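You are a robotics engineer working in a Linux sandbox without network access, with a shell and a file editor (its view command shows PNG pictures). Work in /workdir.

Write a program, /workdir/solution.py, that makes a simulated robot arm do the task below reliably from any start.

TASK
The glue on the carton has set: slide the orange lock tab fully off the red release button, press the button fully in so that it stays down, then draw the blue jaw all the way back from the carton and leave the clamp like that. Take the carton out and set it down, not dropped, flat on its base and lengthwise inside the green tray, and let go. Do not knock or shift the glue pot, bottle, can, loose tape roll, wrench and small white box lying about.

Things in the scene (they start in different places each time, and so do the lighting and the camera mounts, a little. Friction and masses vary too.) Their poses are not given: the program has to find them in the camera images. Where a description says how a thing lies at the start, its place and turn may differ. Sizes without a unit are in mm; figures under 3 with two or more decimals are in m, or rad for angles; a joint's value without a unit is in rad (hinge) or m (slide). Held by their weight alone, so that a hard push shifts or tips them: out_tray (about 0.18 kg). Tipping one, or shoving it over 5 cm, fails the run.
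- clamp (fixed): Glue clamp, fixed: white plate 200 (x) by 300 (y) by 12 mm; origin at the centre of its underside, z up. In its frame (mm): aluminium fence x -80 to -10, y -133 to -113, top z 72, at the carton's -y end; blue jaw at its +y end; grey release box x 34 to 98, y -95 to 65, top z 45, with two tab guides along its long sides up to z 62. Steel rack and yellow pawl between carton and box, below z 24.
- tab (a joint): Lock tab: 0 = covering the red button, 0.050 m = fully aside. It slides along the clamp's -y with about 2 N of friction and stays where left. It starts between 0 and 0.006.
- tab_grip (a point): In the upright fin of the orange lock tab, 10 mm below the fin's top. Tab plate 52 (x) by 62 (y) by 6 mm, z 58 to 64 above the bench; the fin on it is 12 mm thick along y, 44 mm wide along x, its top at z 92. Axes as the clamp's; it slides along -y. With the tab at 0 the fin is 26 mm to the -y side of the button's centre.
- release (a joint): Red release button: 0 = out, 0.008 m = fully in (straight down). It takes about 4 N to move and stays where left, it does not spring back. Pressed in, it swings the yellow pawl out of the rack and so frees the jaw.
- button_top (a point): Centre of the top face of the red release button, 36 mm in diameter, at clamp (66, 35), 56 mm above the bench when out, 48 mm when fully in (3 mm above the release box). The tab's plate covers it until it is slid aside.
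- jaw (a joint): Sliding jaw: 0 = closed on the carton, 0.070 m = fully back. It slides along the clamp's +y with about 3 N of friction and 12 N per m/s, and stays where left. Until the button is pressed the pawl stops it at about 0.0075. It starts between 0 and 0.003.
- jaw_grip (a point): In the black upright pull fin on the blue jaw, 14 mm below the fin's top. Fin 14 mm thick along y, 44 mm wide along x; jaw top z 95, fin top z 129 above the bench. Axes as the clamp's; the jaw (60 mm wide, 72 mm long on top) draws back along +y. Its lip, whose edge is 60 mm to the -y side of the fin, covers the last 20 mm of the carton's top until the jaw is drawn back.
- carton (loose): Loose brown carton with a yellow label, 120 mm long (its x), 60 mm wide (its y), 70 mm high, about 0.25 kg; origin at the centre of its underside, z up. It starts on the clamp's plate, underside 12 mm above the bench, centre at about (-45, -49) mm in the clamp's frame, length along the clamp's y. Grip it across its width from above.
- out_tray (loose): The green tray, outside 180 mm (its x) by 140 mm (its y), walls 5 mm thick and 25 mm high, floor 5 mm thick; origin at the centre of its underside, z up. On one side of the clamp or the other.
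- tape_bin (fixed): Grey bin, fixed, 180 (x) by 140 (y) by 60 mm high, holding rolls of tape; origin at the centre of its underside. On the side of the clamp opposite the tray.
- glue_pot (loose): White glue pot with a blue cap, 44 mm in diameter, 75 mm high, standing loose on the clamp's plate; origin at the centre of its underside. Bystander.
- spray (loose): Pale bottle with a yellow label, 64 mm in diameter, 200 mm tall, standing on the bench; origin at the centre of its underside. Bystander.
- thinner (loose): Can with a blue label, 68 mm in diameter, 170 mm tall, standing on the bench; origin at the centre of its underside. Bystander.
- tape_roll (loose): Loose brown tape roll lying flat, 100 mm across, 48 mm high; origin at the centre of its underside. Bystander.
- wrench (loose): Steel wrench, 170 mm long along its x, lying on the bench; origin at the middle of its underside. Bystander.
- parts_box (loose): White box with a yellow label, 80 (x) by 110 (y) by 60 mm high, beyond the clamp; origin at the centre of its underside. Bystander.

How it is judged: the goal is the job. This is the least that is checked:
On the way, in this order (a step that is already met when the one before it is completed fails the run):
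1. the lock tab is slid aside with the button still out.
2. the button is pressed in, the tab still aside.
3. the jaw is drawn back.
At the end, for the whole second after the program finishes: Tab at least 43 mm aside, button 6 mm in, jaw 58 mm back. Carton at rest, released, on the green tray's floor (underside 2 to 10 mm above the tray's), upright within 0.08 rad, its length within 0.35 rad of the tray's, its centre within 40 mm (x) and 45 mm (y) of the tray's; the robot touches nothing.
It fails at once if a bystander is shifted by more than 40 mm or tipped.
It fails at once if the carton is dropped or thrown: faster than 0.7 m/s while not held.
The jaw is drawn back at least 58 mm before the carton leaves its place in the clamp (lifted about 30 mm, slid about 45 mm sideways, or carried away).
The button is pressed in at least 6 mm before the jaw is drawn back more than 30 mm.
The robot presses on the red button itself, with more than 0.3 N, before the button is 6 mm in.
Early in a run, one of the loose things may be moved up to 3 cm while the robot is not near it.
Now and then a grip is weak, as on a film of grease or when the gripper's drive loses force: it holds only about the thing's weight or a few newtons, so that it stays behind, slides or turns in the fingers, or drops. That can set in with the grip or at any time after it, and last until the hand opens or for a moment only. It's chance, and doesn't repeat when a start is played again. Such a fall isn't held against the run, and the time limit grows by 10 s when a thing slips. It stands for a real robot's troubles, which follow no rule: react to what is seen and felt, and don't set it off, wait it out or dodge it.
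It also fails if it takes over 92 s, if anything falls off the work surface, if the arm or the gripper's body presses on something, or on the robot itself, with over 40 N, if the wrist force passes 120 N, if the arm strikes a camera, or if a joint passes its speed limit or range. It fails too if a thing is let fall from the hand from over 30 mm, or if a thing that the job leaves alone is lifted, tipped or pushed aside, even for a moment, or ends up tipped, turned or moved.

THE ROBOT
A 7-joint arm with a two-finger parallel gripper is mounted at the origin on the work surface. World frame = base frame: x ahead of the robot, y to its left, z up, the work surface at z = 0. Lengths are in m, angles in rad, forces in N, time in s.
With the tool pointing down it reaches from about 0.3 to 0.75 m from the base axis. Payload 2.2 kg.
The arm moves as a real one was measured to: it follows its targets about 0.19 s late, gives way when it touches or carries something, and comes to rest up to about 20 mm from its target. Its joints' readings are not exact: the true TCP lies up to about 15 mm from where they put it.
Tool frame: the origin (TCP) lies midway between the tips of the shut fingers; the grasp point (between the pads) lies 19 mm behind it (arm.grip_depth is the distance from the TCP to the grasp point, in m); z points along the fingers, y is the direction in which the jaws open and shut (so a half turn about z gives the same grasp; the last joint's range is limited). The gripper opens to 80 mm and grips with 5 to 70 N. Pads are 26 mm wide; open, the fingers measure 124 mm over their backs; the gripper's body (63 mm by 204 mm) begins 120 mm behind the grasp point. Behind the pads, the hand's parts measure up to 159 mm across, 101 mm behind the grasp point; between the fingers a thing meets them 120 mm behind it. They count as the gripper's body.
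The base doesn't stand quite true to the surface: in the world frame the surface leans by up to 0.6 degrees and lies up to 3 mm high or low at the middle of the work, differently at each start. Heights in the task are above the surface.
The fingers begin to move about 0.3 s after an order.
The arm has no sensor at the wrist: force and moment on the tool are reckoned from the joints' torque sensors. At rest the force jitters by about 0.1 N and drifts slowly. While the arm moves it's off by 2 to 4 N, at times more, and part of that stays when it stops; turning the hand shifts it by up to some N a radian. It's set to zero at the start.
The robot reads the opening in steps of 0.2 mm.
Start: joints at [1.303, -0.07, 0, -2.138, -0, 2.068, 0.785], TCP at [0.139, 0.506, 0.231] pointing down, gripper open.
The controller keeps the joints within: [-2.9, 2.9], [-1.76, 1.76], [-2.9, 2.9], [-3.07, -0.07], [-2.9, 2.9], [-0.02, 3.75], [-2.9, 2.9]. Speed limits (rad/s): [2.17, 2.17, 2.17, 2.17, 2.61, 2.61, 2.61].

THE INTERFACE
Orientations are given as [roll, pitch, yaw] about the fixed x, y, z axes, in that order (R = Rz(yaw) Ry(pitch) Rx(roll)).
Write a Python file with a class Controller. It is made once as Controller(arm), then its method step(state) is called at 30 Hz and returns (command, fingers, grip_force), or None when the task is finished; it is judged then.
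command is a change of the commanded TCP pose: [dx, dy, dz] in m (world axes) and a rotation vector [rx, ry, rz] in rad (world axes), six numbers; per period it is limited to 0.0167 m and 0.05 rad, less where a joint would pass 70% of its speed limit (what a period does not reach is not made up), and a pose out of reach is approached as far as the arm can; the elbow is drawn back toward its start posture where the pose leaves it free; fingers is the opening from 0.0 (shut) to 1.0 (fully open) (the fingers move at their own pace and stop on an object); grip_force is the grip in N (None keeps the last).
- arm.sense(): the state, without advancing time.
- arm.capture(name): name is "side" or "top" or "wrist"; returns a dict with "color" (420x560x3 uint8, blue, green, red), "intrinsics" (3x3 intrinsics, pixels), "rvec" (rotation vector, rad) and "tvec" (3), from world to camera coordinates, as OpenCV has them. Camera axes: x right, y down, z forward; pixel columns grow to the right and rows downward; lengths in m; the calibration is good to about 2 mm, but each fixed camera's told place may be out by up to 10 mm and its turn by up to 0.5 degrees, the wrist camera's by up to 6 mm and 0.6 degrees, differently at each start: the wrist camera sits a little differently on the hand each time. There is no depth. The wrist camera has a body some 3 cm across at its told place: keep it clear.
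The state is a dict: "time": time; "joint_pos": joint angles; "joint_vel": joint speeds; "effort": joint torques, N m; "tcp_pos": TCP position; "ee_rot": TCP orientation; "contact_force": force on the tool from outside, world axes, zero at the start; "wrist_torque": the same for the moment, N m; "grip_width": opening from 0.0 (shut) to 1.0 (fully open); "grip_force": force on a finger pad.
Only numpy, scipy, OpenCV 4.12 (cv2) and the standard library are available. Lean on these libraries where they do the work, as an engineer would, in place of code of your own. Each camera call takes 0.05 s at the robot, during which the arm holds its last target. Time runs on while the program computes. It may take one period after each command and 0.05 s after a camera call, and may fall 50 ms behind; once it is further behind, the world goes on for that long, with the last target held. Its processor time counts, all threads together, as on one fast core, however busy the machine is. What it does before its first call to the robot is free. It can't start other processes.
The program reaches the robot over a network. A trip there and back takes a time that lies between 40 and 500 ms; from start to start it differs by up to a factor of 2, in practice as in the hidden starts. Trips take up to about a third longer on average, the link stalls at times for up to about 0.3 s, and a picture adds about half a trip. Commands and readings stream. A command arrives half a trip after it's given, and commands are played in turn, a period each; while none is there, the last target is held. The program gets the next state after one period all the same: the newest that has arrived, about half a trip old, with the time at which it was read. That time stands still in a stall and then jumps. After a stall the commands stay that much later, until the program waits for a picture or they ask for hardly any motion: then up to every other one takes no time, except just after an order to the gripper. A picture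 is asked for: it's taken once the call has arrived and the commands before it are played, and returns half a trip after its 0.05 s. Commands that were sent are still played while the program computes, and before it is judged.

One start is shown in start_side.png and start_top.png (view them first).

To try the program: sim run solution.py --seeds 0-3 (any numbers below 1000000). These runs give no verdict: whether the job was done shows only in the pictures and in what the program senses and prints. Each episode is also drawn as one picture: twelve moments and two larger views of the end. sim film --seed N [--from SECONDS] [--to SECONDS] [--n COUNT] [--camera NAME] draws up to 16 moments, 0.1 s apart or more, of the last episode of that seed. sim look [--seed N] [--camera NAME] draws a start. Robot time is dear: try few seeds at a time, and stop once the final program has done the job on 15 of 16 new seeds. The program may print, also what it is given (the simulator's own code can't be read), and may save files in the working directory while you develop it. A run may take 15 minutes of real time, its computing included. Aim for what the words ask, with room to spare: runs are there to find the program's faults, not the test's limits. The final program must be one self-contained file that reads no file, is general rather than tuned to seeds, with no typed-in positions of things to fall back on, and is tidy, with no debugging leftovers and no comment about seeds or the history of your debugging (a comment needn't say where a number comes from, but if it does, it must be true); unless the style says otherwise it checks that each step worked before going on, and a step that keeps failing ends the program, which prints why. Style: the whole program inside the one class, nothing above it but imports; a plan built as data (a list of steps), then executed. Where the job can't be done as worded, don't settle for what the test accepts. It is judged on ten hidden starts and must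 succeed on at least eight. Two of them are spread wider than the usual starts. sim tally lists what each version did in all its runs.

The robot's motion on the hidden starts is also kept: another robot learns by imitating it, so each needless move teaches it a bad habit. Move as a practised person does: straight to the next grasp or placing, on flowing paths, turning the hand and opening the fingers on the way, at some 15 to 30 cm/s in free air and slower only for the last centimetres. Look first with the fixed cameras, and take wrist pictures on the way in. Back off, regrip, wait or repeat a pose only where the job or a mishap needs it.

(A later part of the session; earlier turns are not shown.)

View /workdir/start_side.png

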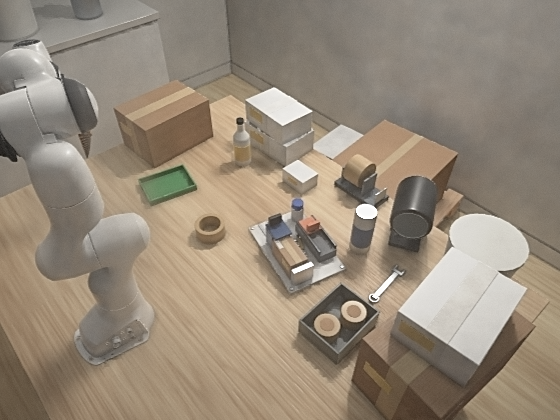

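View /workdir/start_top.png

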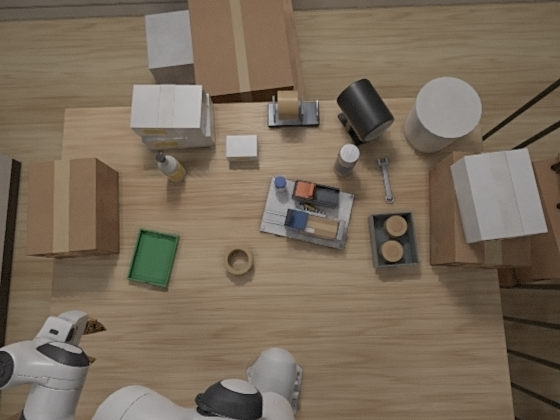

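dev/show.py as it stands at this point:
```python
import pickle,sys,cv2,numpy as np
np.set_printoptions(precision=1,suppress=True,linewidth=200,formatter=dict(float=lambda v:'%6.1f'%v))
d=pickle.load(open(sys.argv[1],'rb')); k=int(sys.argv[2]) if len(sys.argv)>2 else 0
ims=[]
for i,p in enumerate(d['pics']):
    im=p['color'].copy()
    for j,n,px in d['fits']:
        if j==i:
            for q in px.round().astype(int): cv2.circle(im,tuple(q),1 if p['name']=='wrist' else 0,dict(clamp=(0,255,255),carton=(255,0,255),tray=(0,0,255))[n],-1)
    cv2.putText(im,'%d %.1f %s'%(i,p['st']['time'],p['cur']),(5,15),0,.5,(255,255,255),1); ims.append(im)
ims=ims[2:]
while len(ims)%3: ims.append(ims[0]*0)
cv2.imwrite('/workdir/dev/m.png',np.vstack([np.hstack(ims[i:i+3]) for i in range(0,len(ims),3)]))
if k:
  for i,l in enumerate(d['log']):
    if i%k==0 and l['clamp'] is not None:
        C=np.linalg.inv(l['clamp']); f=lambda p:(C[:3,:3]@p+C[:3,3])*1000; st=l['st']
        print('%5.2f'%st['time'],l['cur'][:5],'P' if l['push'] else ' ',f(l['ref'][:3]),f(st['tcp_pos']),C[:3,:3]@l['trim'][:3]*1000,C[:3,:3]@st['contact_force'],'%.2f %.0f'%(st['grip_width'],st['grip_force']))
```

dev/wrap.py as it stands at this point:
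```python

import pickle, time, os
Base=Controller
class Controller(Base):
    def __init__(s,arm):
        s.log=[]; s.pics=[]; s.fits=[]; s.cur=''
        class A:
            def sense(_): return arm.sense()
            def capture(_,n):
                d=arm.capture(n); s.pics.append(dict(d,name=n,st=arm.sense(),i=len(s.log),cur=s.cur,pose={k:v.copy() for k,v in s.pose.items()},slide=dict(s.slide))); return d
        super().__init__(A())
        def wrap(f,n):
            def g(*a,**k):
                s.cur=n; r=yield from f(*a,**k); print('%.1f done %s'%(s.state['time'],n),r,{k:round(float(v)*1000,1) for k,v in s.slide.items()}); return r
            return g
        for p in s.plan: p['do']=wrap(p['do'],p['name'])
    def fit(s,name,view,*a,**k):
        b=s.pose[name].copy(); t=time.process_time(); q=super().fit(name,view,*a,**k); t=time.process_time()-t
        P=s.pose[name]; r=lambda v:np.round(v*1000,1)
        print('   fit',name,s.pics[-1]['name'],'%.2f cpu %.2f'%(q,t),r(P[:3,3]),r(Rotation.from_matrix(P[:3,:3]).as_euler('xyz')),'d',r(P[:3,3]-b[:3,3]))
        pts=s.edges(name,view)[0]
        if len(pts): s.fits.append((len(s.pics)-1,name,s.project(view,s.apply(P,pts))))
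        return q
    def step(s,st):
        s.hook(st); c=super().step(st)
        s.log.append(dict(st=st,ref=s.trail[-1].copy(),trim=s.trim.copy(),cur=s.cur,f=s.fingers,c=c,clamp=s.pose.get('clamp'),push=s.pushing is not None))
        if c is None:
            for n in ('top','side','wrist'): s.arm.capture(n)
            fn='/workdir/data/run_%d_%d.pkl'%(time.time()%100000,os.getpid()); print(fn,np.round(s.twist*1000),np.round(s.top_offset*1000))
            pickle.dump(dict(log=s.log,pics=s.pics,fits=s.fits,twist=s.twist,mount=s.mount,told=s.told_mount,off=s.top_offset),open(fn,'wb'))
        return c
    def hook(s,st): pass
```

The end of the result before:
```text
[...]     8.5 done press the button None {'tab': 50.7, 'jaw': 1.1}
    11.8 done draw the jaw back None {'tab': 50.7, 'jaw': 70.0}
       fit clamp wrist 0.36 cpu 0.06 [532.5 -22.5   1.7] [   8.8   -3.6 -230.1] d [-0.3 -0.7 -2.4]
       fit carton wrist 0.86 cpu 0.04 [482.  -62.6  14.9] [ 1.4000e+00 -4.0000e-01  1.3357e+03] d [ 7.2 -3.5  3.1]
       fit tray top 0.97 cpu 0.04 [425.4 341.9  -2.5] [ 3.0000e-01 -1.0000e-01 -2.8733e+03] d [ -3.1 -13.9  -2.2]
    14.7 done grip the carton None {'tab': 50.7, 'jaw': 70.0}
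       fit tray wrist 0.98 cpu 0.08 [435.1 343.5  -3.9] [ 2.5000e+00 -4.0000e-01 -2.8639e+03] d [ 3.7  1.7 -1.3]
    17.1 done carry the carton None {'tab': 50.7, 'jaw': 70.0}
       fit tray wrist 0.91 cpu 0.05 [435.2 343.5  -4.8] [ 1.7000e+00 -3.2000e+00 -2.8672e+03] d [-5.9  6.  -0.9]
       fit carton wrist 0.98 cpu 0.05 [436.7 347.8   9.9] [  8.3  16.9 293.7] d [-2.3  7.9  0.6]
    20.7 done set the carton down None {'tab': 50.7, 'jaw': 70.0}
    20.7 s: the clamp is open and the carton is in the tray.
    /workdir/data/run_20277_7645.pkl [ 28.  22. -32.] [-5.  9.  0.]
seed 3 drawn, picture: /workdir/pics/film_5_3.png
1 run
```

```bash
cd /workdir; sed -i 's/^Base=Controller/Base=Controller; np.set_printoptions(suppress=True,linewidth=200)/' dev/wrap.py; python3 dev/show.py data/run_20277_7645.pkl 4
```

View /workdir/dev/m.png

View /workdir/pics/film_5_3.png

```text
 0.48 reach   [-507.3  428.5  230.3] [-509.7  430.0  230.5] [   0.0   -0.0   -0.0] [  -0.1   -0.0    0.2] 1.00 0
 0.62 reach   [-491.5  418.6  229.6] [-509.7  430.0  230.4] [  -0.0   -0.0   -0.0] [  -0.1   -0.2    0.2] 1.00 0
 0.75 reach   [-462.3  400.4  228.2] [-509.5  429.9  230.4] [  -0.0   -0.0    0.0] [  -0.5    0.3   -0.2] 1.00 0
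 0.88 reach   [-430.7  380.7  226.6] [-503.7  427.1  228.1] [  -0.1   -0.1    0.3] [  -1.8   -0.6   -1.5] 1.00 0
 1.02 reach   [-399.0  361.0  225.1] [-481.0  416.3  224.2] [  -0.4   -0.6    1.4] [  -1.9   -0.2   -2.7] 1.00 0
 1.15 reach   [-367.4  341.3  223.6] [-446.0  397.7  222.4] [  -1.1   -1.9    2.8] [  -0.5   -0.6   -1.9] 1.00 0
 1.28 reach   [-335.8  321.6  222.1] [-410.2  376.3  223.1] [  -2.0   -3.5    3.8] [   0.3   -0.7   -2.0] 1.00 0
 1.42 reach   [-304.2  301.9  220.6] [-377.7  354.2  224.2] [  -2.8   -4.9    4.1] [  -0.4    0.1   -2.4] 1.00 0
 1.55 reach   [-272.5  282.2  219.1] [-347.3  331.8  224.7] [  -3.3   -5.8    3.7] [  -0.7   -0.3   -1.4] 1.00 0
 1.68 reach   [-240.9  262.5  217.5] [-317.1  309.2  224.2] [  -3.4   -5.9    3.0] [  -0.6   -0.5   -1.3] 1.00 0
 1.82 reach   [-209.3  242.8  216.0] [-286.7  287.0  222.8] [  -3.1   -5.3    2.2] [  -0.2   -1.0   -1.7] 1.00 0
 1.95 reach   [-177.7  223.1  214.5] [-256.3  265.6  220.9] [  -2.4   -4.2    1.4] [   0.3   -1.8   -1.2] 1.00 0
 2.08 reach   [-146.0  203.4  213.0] [-226.2  245.1  219.1] [  -1.5   -2.7    0.7] [  -0.5   -0.2   -2.0] 1.00 0
 2.22 reach   [-114.4  183.7  211.5] [-197.6  224.7  218.4] [  -0.4   -0.8   -0.1] [  -0.8    1.3   -0.9] 1.00 0
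 2.35 reach   [ -82.8  164.0  209.9] [-170.1  204.4  215.7] [   1.2    1.7   -0.8] [  -0.7   -0.0   -1.7] 1.00 0
 2.48 reach   [ -51.2  144.3  208.4] [-140.8  185.0  213.4] [   3.0    4.5   -1.1] [  -0.8   -2.3   -2.5] 1.00 0
 2.62 reach   [ -19.6  124.6  206.9] [-108.8  166.0  212.1] [   4.6    7.4   -1.4] [  -2.4   -0.9   -1.5] 1.00 0
 2.75 reach   [   8.6  106.2  203.5] [ -76.6  148.7  210.8] [   6.2    9.8   -1.7] [  -0.2   -0.5   -1.6] 1.00 0
 3.15 slide   [  32.5   84.6  193.7] [  16.5   97.0  200.0] [   7.0   10.9   -1.7] [   1.1   -1.7   -0.6] 1.00 0
 3.28 slide   [  41.4   74.0  178.8] [  23.6   93.8  194.3] [   7.3   10.7   -0.5] [  -0.2   -0.4   -1.6] 1.00 0
 3.42 slide   [  48.7   65.8  161.3] [  31.5   96.0  193.0] [   7.0    9.4    0.9] [  -0.7   -0.8   -0.6] 1.00 0
 3.55 slide   [  55.6   58.7  142.8] [  42.3   91.8  186.5] [   5.4    6.8    1.8] [  -1.7    0.8   -0.0] 0.99 0
 3.68 slide   [  62.0   52.0  124.6] [  50.7   80.6  171.8] [   3.5    4.1    2.4] [   0.5   -1.5   -1.0] 0.84 0
 3.82 slide   [  65.5   48.1  108.5] [  56.2   68.3  154.3] [   2.1    2.2    2.5] [  -0.5   -0.1   -0.2] 0.68 0
 3.95 slide   [  66.0   46.9   94.3] [  60.6   57.4  136.6] [   1.1    1.5    2.4] [  -0.4    1.0   -1.1] 0.52 0
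 4.08 slide P [  66.0   46.2   82.5] [  63.0   49.1  119.4] [   1.0    1.4    2.3] [  -1.9   -0.8    0.2] 0.35 0
 4.22 slide P [  66.0   43.2   77.5] [  63.1   45.4  103.9] [   1.5    1.4    2.3] [   0.2   -0.8   -0.6] 0.18 0
 4.35 slide P [  66.0   35.0   77.0] [  62.8   44.9   90.8] [   2.3    1.4    2.3] [  -1.2   -1.4   -1.2] 0.03 0
 4.48 slide P [  66.0   24.2   77.0] [  63.1   43.9   81.5] [   3.2    1.4    2.2] [  -0.4   -0.2   -0.2] 0.01 0
 4.62 slide P [  66.0   13.4   77.0] [  64.3   38.8   77.7] [   3.8    1.4    1.9] [   0.1    1.0   -1.2] 0.01 0
 4.75 slide P [  66.0    2.5   77.0] [  66.8   28.7   77.2] [   3.8    1.4    1.8] [   0.1   -0.0   -1.9] 0.01 0
 4.88 slide P [  66.0   -8.4   77.0] [  68.8   18.7   76.3] [   3.2    1.4    1.9] [  -1.4    1.7   -0.3] 0.01 1
 5.02 slide P [  66.0  -18.1   77.0] [  69.9   10.9   75.2] [   2.3    1.4    2.3] [  -0.6    2.0   -0.9] 0.01 1
 5.15 slide P [  66.0  -24.3   77.0] [  70.7    1.3   74.2] [   1.1    1.4    2.9] [  -0.8    2.1   -1.1] 0.01 1
 5.28 slide P [  66.0  -27.8   77.0] [  70.8   -9.4   74.1] [  -0.2    1.4    3.7] [   0.5    2.6   -1.9] 0.01 1
 5.42 slide P [  66.0  -31.2   77.0] [  70.8  -18.3   74.1] [  -1.5    1.4    4.5] [   1.2    0.9   -2.1] 0.01 1
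 5.55 slide P [  66.0  -34.5   77.0] [  70.4  -21.4   74.3] [  -2.8    1.4    5.2] [   1.0    1.1   -1.4] 0.01 0
 5.68 slide P [  66.0  -37.8   77.0] [  69.5  -21.6   74.7] [  -3.8    1.4    5.9] [   2.5    3.8   -2.7] 0.01 2
 5.82 slide P [  66.0  -41.2   77.0] [  68.7  -21.7   75.4] [  -4.6    1.4    6.4] [   3.9    5.4   -2.7] 0.01 3
 5.95 slide P [  66.0  -44.5   77.0] [  68.1  -21.8   76.0] [  -5.2    1.4    6.7] [   3.5    6.4   -4.5] 0.01 3
 6.29 press   [  63.3  -43.7   73.1] [  64.7  -22.4   72.6] [  -5.6   -2.0    6.8] [   3.9    9.5   -4.2] 0.01 5
 6.42 press   [  63.6  -35.9   73.6] [  64.7  -22.4   72.6] [  -6.1   -5.6    7.0] [   3.8    9.8   -4.1] 0.01 5
 6.56 press   [  64.1  -21.5   74.7] [  64.7  -22.4   72.6] [  -6.3   -6.9    7.4] [   3.7   10.0   -4.0] 0.01 5
 6.69 press   [  64.6   -5.9   75.8] [  64.7  -22.2   72.7] [  -6.5   -6.9    8.0] [   2.1    6.8   -2.7] 0.01 3
 6.83 press   [  65.1    9.7   77.0] [  64.5  -21.7   73.4] [  -6.6   -7.0    8.4] [  -0.4    0.6   -1.8] 0.01 1
 6.96 press P [  65.6   24.8   77.9] [  65.0  -18.9   75.4] [  -6.8   -7.0    8.4] [  -0.7   -1.7   -2.0] 0.01 0
 7.09 press P [  65.9   34.7   76.2] [  63.2   -7.4   77.2] [  -6.7   -6.9    8.4] [   0.4   -2.2   -1.3] 0.01 0
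 7.22 press P [  66.0   37.0   70.8] [  60.2    9.5   78.4] [  -5.8   -6.9    8.4] [   1.3   -0.2   -1.8] 0.01 0
 7.36 press P [  66.0   37.0   64.3] [  58.4   24.4   79.7] [  -4.1   -7.0    8.4] [  -0.4   -1.0   -2.1] 0.01 0
 7.49 press P [  66.0   37.0   57.8] [  57.2   30.6   79.6] [  -1.9   -6.8    8.4] [  -0.5   -1.4   -2.0] 0.01 0
 7.62 press P [  66.0   37.0   51.5] [  55.9   30.3   76.3] [   0.6   -5.4    8.4] [   0.2   -0.7   -1.1] 0.01 0
 7.76 press P [  66.0   37.0   46.6] [  54.7   29.5   70.3] [   3.5   -3.5    8.4] [  -0.7   -0.2   -1.2] 0.01 0
 7.89 press P [  66.0   37.0   43.0] [  55.0   29.0   63.7] [   6.5   -1.4    8.4] [  -0.3   -1.2   -1.4] 0.01 0
 8.03 press P [  66.0   37.0   39.7] [  56.8   29.7   57.8] [   9.1    0.7    8.4] [  -0.3   -0.6    0.5] 0.01 0
 8.16 press P [  66.0   37.0   36.3] [  59.0   30.9   53.7] [  11.2    2.4    8.4] [  -4.7   -2.7    1.9] 0.01 4
 8.29 press P [  66.0   37.0   33.0] [  59.0   30.9   51.3] [  13.1    4.0    8.4] [  -4.6   -3.1    2.4] 0.01 3
 8.43 press P [  66.0   37.0   29.7] [  59.2   31.1   49.0] [  14.9    5.6    8.4] [  -6.6   -4.5    6.8] 0.01 6
 8.56 draw    [  65.9   36.9   31.4] [  59.5   31.2   48.9] [  16.7    7.2    5.7] [ -10.4   -5.1    8.7] 0.01 8
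 8.69 draw    [  65.5   36.1   42.4] [  59.4   31.2   48.8] [  18.3    8.6    2.9] [ -10.7   -5.2    9.8] 0.01 9
 8.82 draw    [  64.6   34.6   62.8] [  59.5   31.3   48.8] [  19.9    9.8    2.8] [ -11.7   -5.4   10.2] 0.01 9
 8.96 draw    [  60.0   32.0   82.1] [  59.8   31.4   49.0] [  21.4   10.9    2.9] [ -11.9   -5.2    6.7] 0.01 8
 9.09 draw    [  47.5   27.3   95.9] [  68.1   36.0   55.7] [  21.8   11.4    2.9] [  -1.1   -1.4   -2.4] 0.01 0
 9.22 draw    [  31.3   21.7  106.9] [  80.1   42.1   68.6] [  19.2   10.0    2.5] [   0.1   -0.2   -1.0] 0.01 0
 9.36 draw    [  13.6   17.3  114.6] [  79.0   40.8   80.9] [  16.2    8.2    1.5] [  -0.3   -0.4   -2.5] 0.01 0
 9.49 draw    [  -6.9   15.3  115.7] [  68.9   35.0   94.3] [  13.1    6.7    1.1] [   1.1   -0.1   -0.4] 0.01 0
 9.62 draw  P [ -27.9   15.0  113.7] [  52.1   28.3  105.9] [   9.7    6.6    0.6] [   0.9   -0.5   -1.1] 0.01 0
 9.76 draw  P [ -41.7   18.9  112.2] [  30.2   23.1  111.6] [   6.3    6.6    0.7] [   0.4   -1.2    0.0] 0.01 0
 9.89 draw  P [ -45.0   29.0  111.7] [   5.4   21.2  110.8] [   4.0    6.7    1.7] [   0.9   -1.6   -0.6] 0.01 0
10.03 draw  P [ -45.0   41.0  111.4] [ -16.5   23.4  108.1] [   2.4    6.7    3.2] [  -0.0   -0.1   -2.3] 0.01 0
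10.16 draw  P [ -45.0   53.0  111.1] [ -28.8   30.0  107.6] [  -0.2    6.8    4.6] [   0.8   -1.6   -0.5] 0.01 0
10.29 draw  P [ -45.0   65.0  110.8] [ -32.2   36.9  108.6] [  -3.6    6.8    5.5] [   2.5   -5.0   -2.1] 0.01 2
10.43 draw  P [ -45.0   77.0  110.6] [ -34.0   43.5  108.8] [  -6.8    6.9    6.2] [   0.8   -5.2   -1.8] 0.01 2
10.56 draw  P [ -45.0   88.9  110.3] [ -37.2   54.1  109.0] [  -9.2    6.9    6.8] [   2.0   -4.8   -2.0] 0.01 2
10.69 draw  P [ -45.0   98.8  110.1] [ -41.4   66.7  109.1] [ -10.6    6.9    7.2] [   2.5   -5.8   -2.0] 0.01 2
10.82 draw  P [ -45.0  104.2  109.9] [ -45.7   79.3  109.7] [ -10.8    6.9    7.6] [   0.7   -4.5   -1.1] 0.01 2
10.96 draw  P [ -45.0  107.7  109.8] [ -49.4   90.3  110.7] [ -10.0    6.9    7.6] [   1.3   -4.0   -2.9] 0.01 2
11.09 draw  P [ -45.0  111.0  109.8] [ -51.9   98.1  112.0] [  -8.4    6.9    7.2] [   1.7   -4.1   -2.6] 0.01 2
11.22 draw  P [ -45.0  114.3  109.7] [ -53.1  101.7  112.7] [  -6.3    6.9    6.5] [   2.7   -8.0   -2.9] 0.01 3
11.36 draw  P [ -45.0  117.7  109.6] [ -53.0  101.6  112.7] [  -4.2    6.8    5.8] [   0.6   -6.7   -3.0] 0.01 3
11.49 draw  P [ -45.0  121.0  109.5] [ -53.0  101.7  112.7] [  -2.1    6.8    5.1] [  -0.8   -8.2   -2.4] 0.01 4
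11.62 draw  P [ -45.0  124.3  109.5] [ -52.9  101.7  112.7] [   0.1    6.8    4.3] [  -2.0   -9.3   -0.8] 0.01 4
11.76 draw  P [ -45.0  127.6  109.4] [ -52.9  101.8  112.7] [   2.2    6.8    3.6] [  -2.9  -11.2    0.3] 0.01 5
11.89 grip    [ -45.0  126.0  109.5] [ -52.8  101.8  112.7] [   4.4   10.8    2.8] [  -3.6  -12.3    0.9] 0.01 6
12.03 grip    [ -45.2  115.2  110.3] [ -52.8  101.8  112.7] [   6.6   14.6    2.0] [  -4.5  -13.7    2.3] 0.01 6
12.16 grip    [ -45.5   95.4  111.8] [ -52.7  101.8  112.7] [   8.6   15.5    1.6] [  -5.0  -13.9    2.6] 0.01 7
12.29 grip    [ -45.8   73.9  113.5] [ -51.0  101.3  112.4] [  10.4   15.5    1.3] [   0.8   -6.9   -1.7] 0.07 3
12.43 grip    [ -46.2   52.5  115.1] [ -45.6  100.5  112.6] [  11.0   15.5    1.0] [   0.2   -1.7   -1.0] 0.23 0
12.56 grip    [ -46.5   31.0  116.7] [ -42.0   95.0  112.7] [  10.4   15.5    0.7] [  -0.3    1.4   -1.6] 0.40 0
12.69 grip    [ -46.8    9.5  118.3] [ -36.4   78.4  112.3] [   8.5   15.5    0.7] [  -1.7   -0.2   -0.1] 0.56 0
12.82 grip    [ -47.2  -12.0  120.0] [ -32.6   55.2  111.5] [   5.3   15.6    1.4] [   0.4    0.3   -1.8] 0.73 0
12.96 grip    [ -47.5  -32.7  121.5] [ -32.6   31.7  112.1] [   1.8   15.8    2.5] [   0.7   -0.5   -2.0] 0.89 0
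13.30 grip    [ -47.4  -46.4  121.6] [ -41.6  -17.2  119.2] [  -0.0   15.8    3.0] [  -0.6   -0.7   -1.9] 1.00 0
13.43 grip    [ -45.1  -50.1  115.6] [ -44.4  -20.8  121.3] [  -1.1   15.8    3.0] [   0.7   -0.1   -1.5] 1.00 0
13.57 grip    [ -41.6  -50.9  103.9] [ -46.6  -24.6  121.5] [  -1.5   15.6    2.8] [   0.2    0.9   -1.9] 1.00 0
13.70 grip    [ -39.9  -51.3   90.8] [ -47.0  -30.9  119.3] [  -1.6   12.9    3.2] [   0.7   -0.4   -0.5] 1.00 0
13.83 grip    [ -39.7  -51.4   77.5] [ -47.1  -34.1  114.3] [  -1.7    9.5    4.1] [   0.6   -0.4   -0.2] 1.00 0
13.97 grip    [ -39.7  -51.4   64.1] [ -46.7  -35.6  104.7] [  -1.0    6.2    4.7] [   0.0   -0.7   -0.5] 1.00 0
14.10 grip    [ -39.8  -51.4   51.7] [ -46.5  -38.2   91.8] [   0.4    3.1    5.0] [  -0.1   -0.0   -0.9] 1.00 0
14.23 grip    [ -39.8  -51.5   45.0] [ -46.2  -41.6   78.1] [   2.1    0.3    5.0] [  -0.1   -0.5   -2.2] 1.00 0
14.37 grip    [ -39.8  -51.5   43.9] [ -45.3  -45.2   65.1] [   3.7   -1.8    5.0] [   0.6   -1.4   -1.6] 1.00 0
14.50 grip    [ -39.8  -51.5   43.9] [ -45.2  -48.8   54.2] [   5.1   -2.8    5.0] [  -1.1    0.1   -1.9] 0.93 0
14.84 carry   [ -39.8  -51.5   45.6] [ -43.3  -52.4   49.0] [   6.1   -2.6    4.7] [  -2.1   -0.0   -2.2] 0.72 40
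14.97 carry   [ -39.8  -51.4   56.1] [ -43.3  -52.4   49.0] [   7.1   -2.3    4.5] [  -2.2    0.1   -2.1] 0.72 40
15.11 carry   [ -39.8  -51.4   75.6] [ -43.2  -52.4   49.1] [   8.0   -2.1    4.5] [  -1.9   -0.2   -4.1] 0.72 40
15.24 carry   [ -39.8  -51.3   96.8] [ -41.3  -52.5   50.3] [   8.7   -1.8    4.5] [  -1.9   -0.8   -4.2] 0.72 40
15.38 carry   [ -39.8  -51.3  117.9] [ -36.6  -51.9   57.1] [   8.3   -1.6    4.5] [   0.3   -1.0   -6.0] 0.72 40
15.51 carry   [ -39.9  -51.2  139.0] [ -32.8  -51.0   73.6] [   6.8   -1.6    4.5] [   0.8   -0.2   -6.1] 0.72 40
15.64 carry   [ -39.9  -51.1  160.1] [ -30.7  -50.1   96.4] [   4.5   -1.8    4.6] [   0.8   -0.1   -4.5] 0.72 40
15.78 carry   [ -42.0  -45.9  178.1] [ -31.2  -49.5  120.1] [   2.1   -2.3    4.5] [   1.0   -0.6   -4.3] 0.72 40
15.91 carry   [ -50.7  -24.0  185.8] [ -33.5  -49.3  142.5] [   0.1   -2.8    4.6] [   0.8   -0.6   -4.7] 0.72 40
16.04 carry   [ -64.0    9.4  186.4] [ -37.0  -47.6  162.5] [  -1.0   -3.4    4.5] [   0.0   -2.7   -5.0] 0.72 40
16.18 carry   [ -77.8   43.9  186.3] [ -43.2  -36.6  176.5] [  -1.4   -4.5    5.4] [   1.1   -3.2   -4.1] 0.72 40
16.31 carry   [ -91.5   78.5  186.2] [ -52.0   -9.9  183.1] [  -2.1   -5.0    6.5] [   1.9   -2.6   -4.2] 0.72 40
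16.44 carry   [-105.3  113.0  186.1] [ -65.2   26.4  183.4] [  -3.3   -5.6    7.2] [  -0.1   -1.0   -4.3] 0.72 40
16.57 carry   [-119.0  147.6  186.0] [ -80.8   63.8  182.5] [  -4.4   -6.3    8.2] [   0.5   -0.0   -5.0] 0.72 40
16.71 carry   [-132.8  182.1  185.6] [ -96.7   98.6  182.5] [  -5.2   -6.7    9.2] [   1.4   -1.4   -4.5] 0.72 40
16.84 carry   [-146.0  215.2  180.3] [-113.6  130.8  182.3] [  -5.3   -6.9   10.1] [   1.0   -0.6   -4.1] 0.72 40
17.18 set t   [-157.9  245.2  164.3] [-156.7  204.0  183.0] [  -3.3   -6.2   10.6] [  -0.0    1.3   -4.7] 0.72 40
17.31 set t   [-167.3  270.6  145.1] [-165.7  217.3  179.4] [  -0.2   -4.9   10.0] [  -1.0    1.1   -3.9] 0.72 40
17.44 set t   [-172.7  289.2  129.7] [-166.6  221.3  174.8] [   2.9   -3.5    9.7] [   1.9   -3.1   -2.9] 0.72 40
17.57 set t   [-176.3  304.6  116.1] [-170.8  239.8  162.7] [   5.9   -1.8    9.8] [   0.9   -2.0   -3.4] 0.72 40
17.71 set t   [-179.7  319.8  102.5] [-177.6  263.7  145.0] [   8.9   -0.2   10.1] [   0.1   -0.8   -3.5] 0.72 40
17.84 set t   [-182.3  331.3   87.4] [-181.4  284.0  128.0] [  11.4    1.1   10.5] [  -0.1   -0.6   -4.8] 0.72 40
17.98 set t P [-183.1  335.0   69.5] [-182.2  301.2  113.8] [  13.3    2.1   10.7] [   0.3   -1.1   -4.5] 0.72 40
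18.11 set t P [-183.1  335.1   54.4] [-181.5  315.8  100.3] [  14.3    2.9   10.7] [   1.3   -2.7   -3.3] 0.72 40
18.24 set t P [-183.1  335.0   45.8] [-180.4  324.8   84.3] [  14.2    4.1   10.7] [   0.5   -1.3   -3.3] 0.72 40
18.38 set t P [-183.1  335.0   39.2] [-178.9  327.3   66.8] [  13.2    6.1   10.7] [   0.8   -1.6   -4.1] 0.72 40
18.51 set t P [-183.1  335.0   33.7] [-177.8  327.6   53.0] [  11.9    8.2   10.7] [   2.0   -2.9   -4.4] 0.72 40
18.64 set t P [-183.1  334.9   29.9] [-177.6  329.0   45.0] [  10.5    9.9   10.7] [   1.4   -0.6   -5.2] 0.72 40
18.77 set t P [-183.1  334.9   26.6] [-177.8  331.7   42.4] [   9.1   11.1   10.7] [   0.8   -1.1   -4.1] 0.72 40
18.91 set t   [-183.1  334.9   26.6] [-178.0  334.0   42.4] [   7.7   11.6    9.2] [   1.0   -2.6    0.9] 0.72 40
19.04 set t   [-183.1  334.9   26.6] [-178.2  335.4   42.4] [   6.4   11.6    6.5] [   0.7   -3.7    2.7] 0.72 40
19.18 set t   [-183.1  334.9   26.6] [-178.3  336.6   42.4] [   5.1   11.2    3.2] [   0.2   -4.8    4.9] 0.72 40
19.31 set t   [-183.1  334.9   26.6] [-178.3  338.4   41.8] [   3.8   10.5   -0.2] [   0.6   -2.2    0.0] 0.79 0
19.44 set t   [-183.1  334.9   27.3] [-180.1  341.0   36.2] [   2.8    9.1   -3.2] [   0.6   -1.5   -0.6] 0.95 0
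19.57 set t   [-183.1  334.9   35.0] [-181.5  342.0   29.8] [   2.3    7.3   -3.8] [   1.2   -2.1   -1.7] 1.00 0
19.71 set t   [-183.1  335.0   52.9] [-181.7  341.6   25.5] [   1.9    5.5   -3.7] [   0.7   -0.8   -1.1] 1.00 0
19.84 set t   [-183.1  335.0   74.0] [-181.1  340.6   24.9] [   1.5    3.9   -3.2] [   0.9   -0.6   -0.9] 1.00 0
19.98 set t   [-183.1  335.1   95.0] [-178.3  342.5   31.0] [   0.6    2.1   -2.9] [   0.6   -0.7   -1.7] 1.00 0
20.11 set t   [-183.2  335.1  114.4] [-175.5  344.5   47.3] [  -1.2   -0.3   -2.7] [   1.2   -1.9   -3.1] 1.00 0
20.24 set t   [-183.2  335.2  125.0] [-175.5  343.2   70.2] [  -3.3   -2.7   -2.7] [   0.3   -2.3   -2.9] 1.00 0
20.38 set t   [-183.2  335.2  126.6] [-177.5  340.3   94.1] [  -5.0   -4.4   -2.7] [   0.3   -1.4   -1.8] 1.00 0
20.51 set t   [-183.2  335.2  126.6] [-179.9  337.3  112.8] [  -5.9   -5.1   -2.7] [   0.1   -1.4   -0.3] 1.00 0
```

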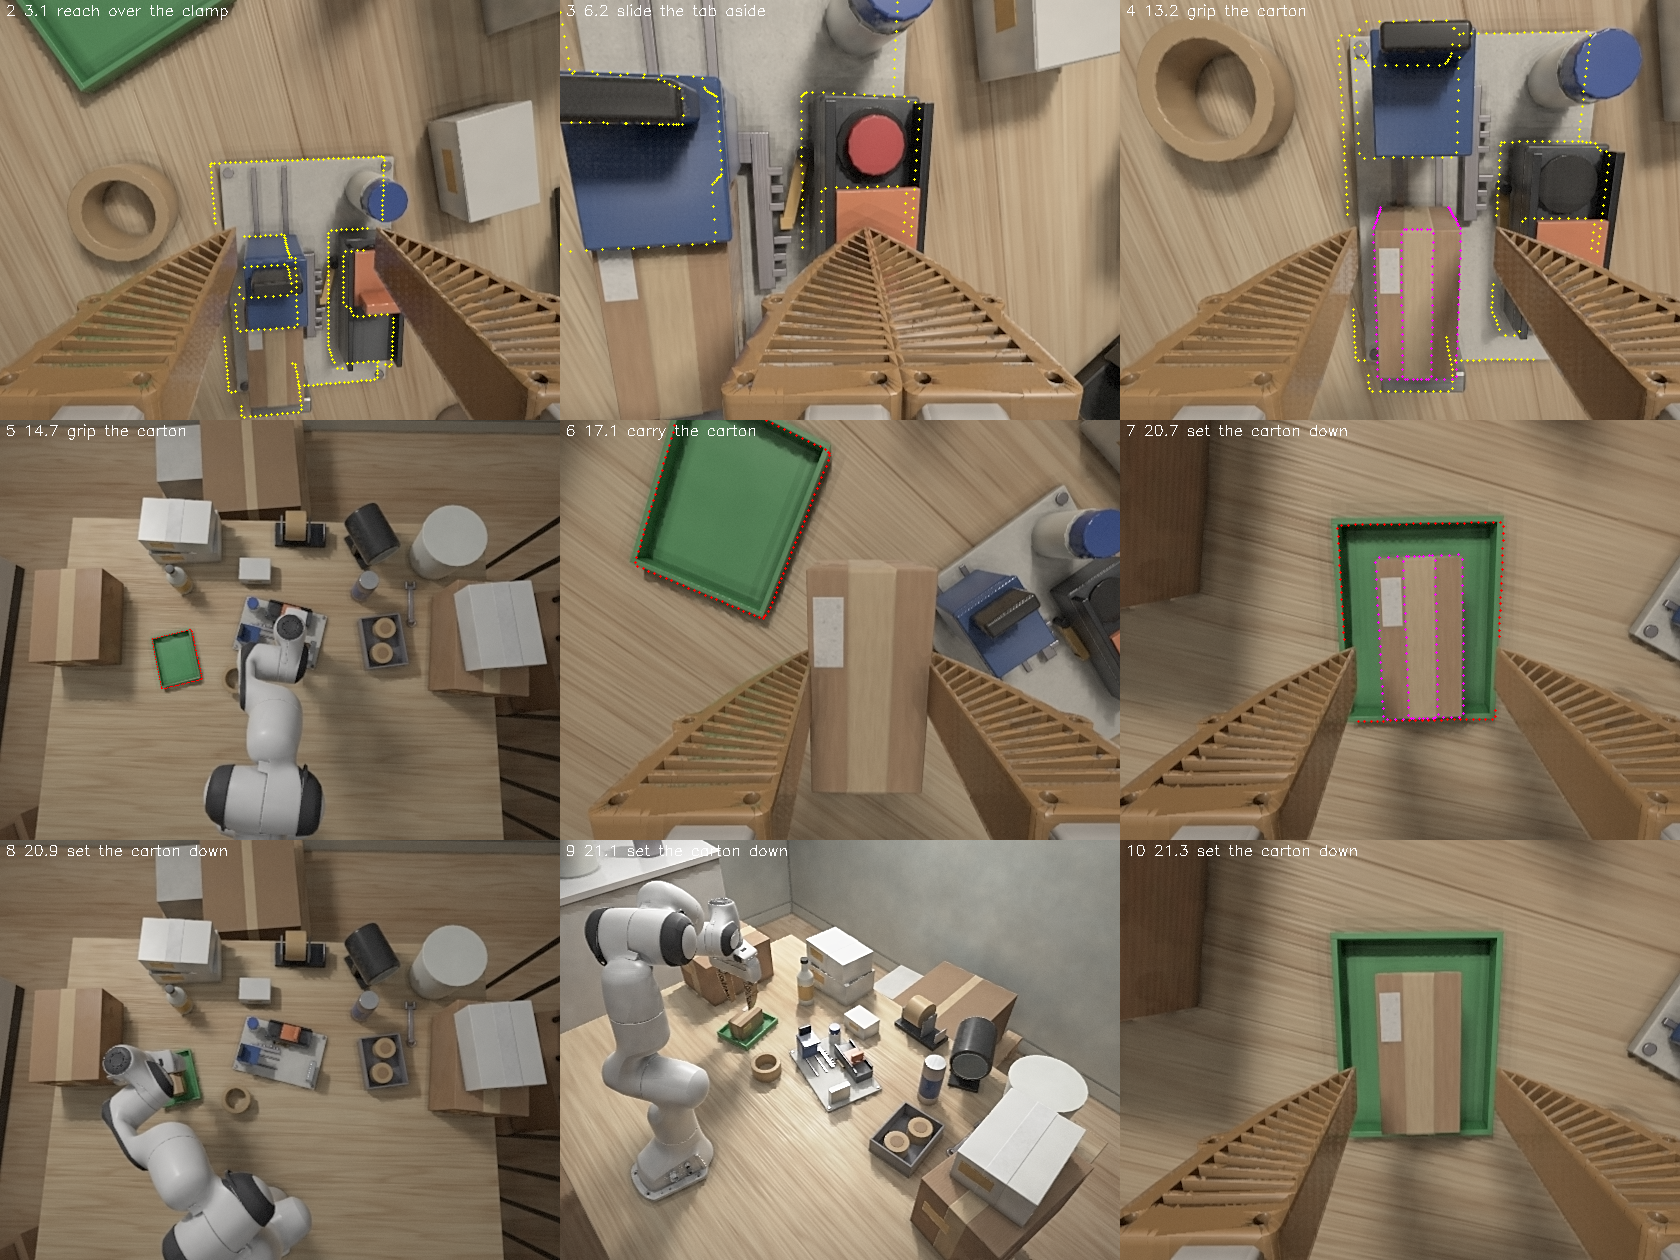

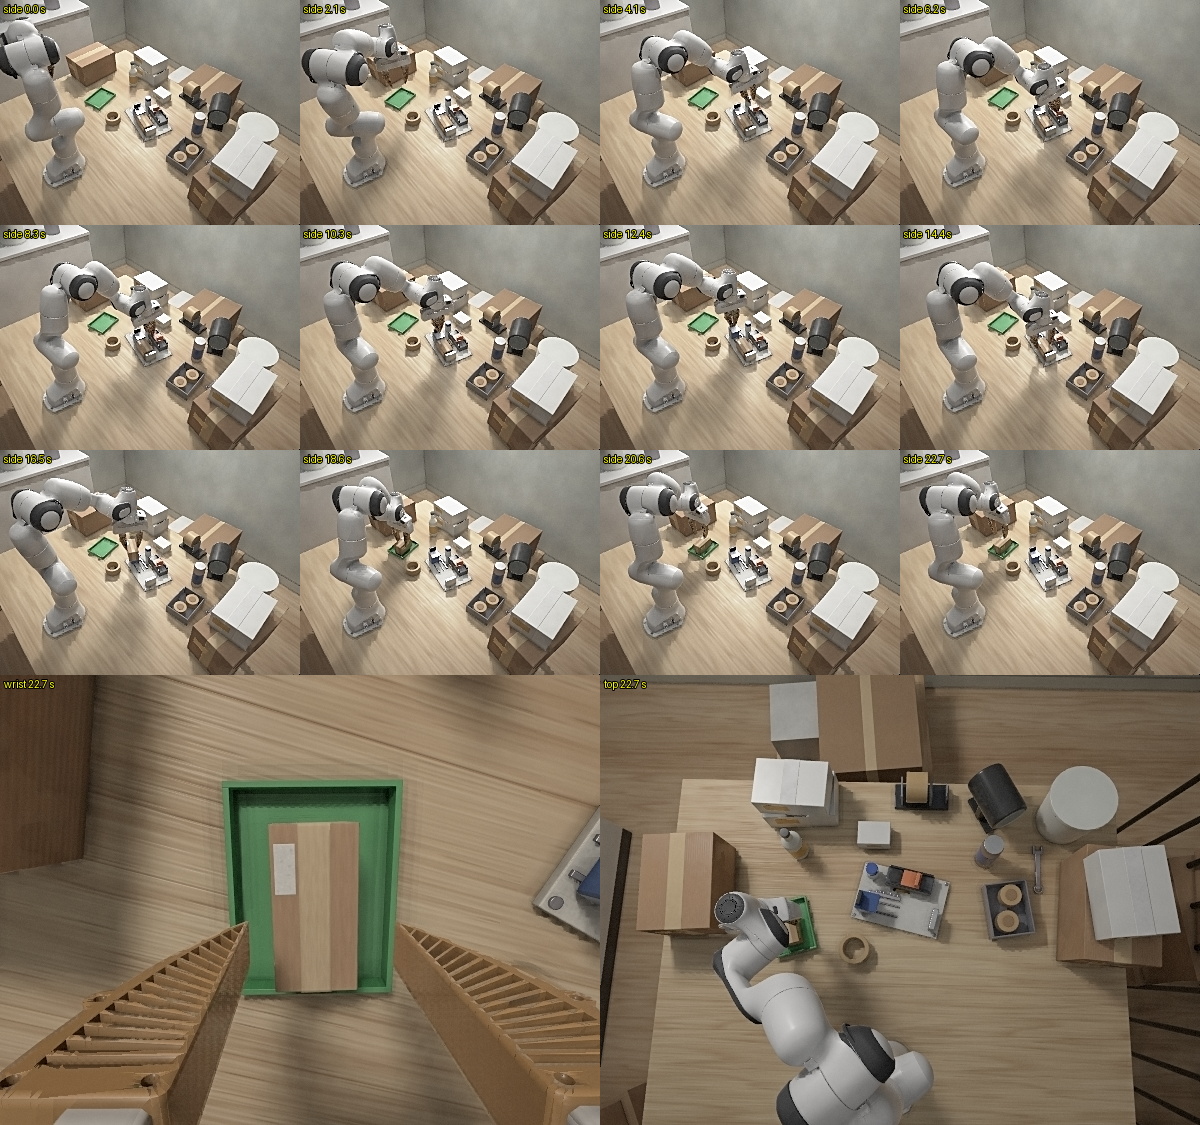

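```bash
cd /workdir; cat > dev/ident.py <<'E'
import pickle,numpy as np,cv2,sys
from scipy.spatial.transform import Rotation as R
from scipy.optimize import least_squares
np.set_printoptions(precision=4,suppress=True,linewidth=200)
DH=[(0,.333,0),(0,0,-1),(0,.316,1),(.0825,0,1),(-.0825,.384,-1),(0,0,1),(.088,0,1)]
def frames(q):
    T=np.eye(4);F=[]
    for (a,d,al),th in zip(DH,q):
        ca,sa=np.cos(al*np.pi/2),np.sin(al*np.pi/2);c,s=np.cos(th),np.sin(th)
        T=T@np.array([[c,-s,0,a],[s*ca,c*ca,-sa,-sa*d],[s*sa,c*sa,ca,ca*d],[0,0,0,1]]);F.append(T)
    return F
def load(f):
    d=pickle.load(open(f,'rb'))
    if isinstance(d,dict):
        L=d['log'][:-1]; st=[l['st'] for l in L]; C=np.array([l['c'][0] for l in L])
    else:
        st=[l[0] for l in d[0]]; P=np.array([np.r_[l[1],0,0,l[2]] for l in d[0]]); C=np.diff(P,axis=0,prepend=P[:1]); C[:,5]=np.clip(C[:,5],-.05,.05)
    q0=st[0]['joint_pos']; F=frames(q0)[-1]; T0=np.eye(4); T0[:3,:3]=R.from_euler('xyz',st[0]['ee_rot']).as_matrix(); T0[:3,3]=st[0]['tcp_pos']; tool=np.linalg.inv(F)@T0
    q=q0.copy(); p=T0[:3,3].copy(); r=R.from_matrix(T0[:3,:3]); Q=[]
    for i,c in enumerate(C):
        p=p+c[:3]; r=R.from_rotvec(c[3:])*r
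        qm=st[min(i+9,len(st)-1)]['joint_pos']
        for k in range(3):
            F=frames(q); T=F[-1]@tool; J=np.array([np.r_[np.cross(f[:3,2],T[:3,3]-f[:3,3]),f[:3,2]] for f in F]).T
            e=np.r_[p-T[:3,3],(r*R.from_matrix(T[:3,:3]).inv()).as_rotvec()]; Jp=np.linalg.pinv(J)
            q=q+Jp@e+(k==0)*G*(np.eye(7)-Jp@J)@(q0-q)
        Q.append(q.copy())
    return np.array([s['time'] for s in st]),np.array(Q),np.array([s['joint_pos'] for s in st]),np.array([s['contact_force'] for s in st]),tool
if __name__=='__main__':
  for G in (0,.005,.01,.02,.05,.1,.3):
    t,Q,M,Fc,tool=load(sys.argv[1]); print(G,np.abs(Q[:-10]-M[10:]).mean(0))
  print(tool)
E
python3 dev/ident.py data/run_20277_7645.pkl;python3 dev/ident.py data/ex_532.pkl
```

```text
0 [0.486  0.0361 0.4745 0.0223 0.1444 0.0204 0.1018]
0.005 [0.3729 0.0289 0.3636 0.0221 0.1076 0.0212 0.077 ]
0.01 [0.3617 0.0283 0.3531 0.0221 0.0997 0.0216 0.0712]
0.02 [0.3661 0.0288 0.3581 0.0222 0.0946 0.0218 0.067 ]
0.05 [0.3753 0.0294 0.3677 0.0223 0.0904 0.0221 0.0635]
0.1 [0.3795 0.0296 0.3721 0.0222 0.089  0.0222 0.0624]
0.3 [0.3824 0.0298 0.375  0.0222 0.0889 0.0224 0.0623]
[[ 0.7074  0.7068 -0.     -0.    ]
 [-0.7068  0.7074 -0.     -0.    ]
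 [ 0.      0.      1.      0.3123]
 [ 0.      0.      0.      1.    ]]
0 [0.4817 0.0488 0.4865 0.0233 0.1202 0.0152 0.0857]
0.005 [0.4827 0.049  0.4873 0.0233 0.1205 0.0152 0.086 ]
0.01 [0.4842 0.0493 0.4887 0.0233 0.1209 0.0151 0.0863]
0.02 [0.4863 0.0496 0.4908 0.0233 0.1213 0.015  0.0867]
0.05 [0.4884 0.0499 0.4928 0.0233 0.1217 0.0149 0.0869]
0.1 [0.4892 0.05   0.4936 0.0232 0.1217 0.0148 0.087 ]
0.3 [0.4898 0.05   0.4943 0.0232 0.1218 0.0148 0.087 ]
[[ 0.7074  0.7068 -0.     -0.    ]
 [-0.7068  0.7074 -0.     -0.    ]
 [ 0.      0.      1.      0.3123]
 [ 0.      0.      0.      1.    ]]
```

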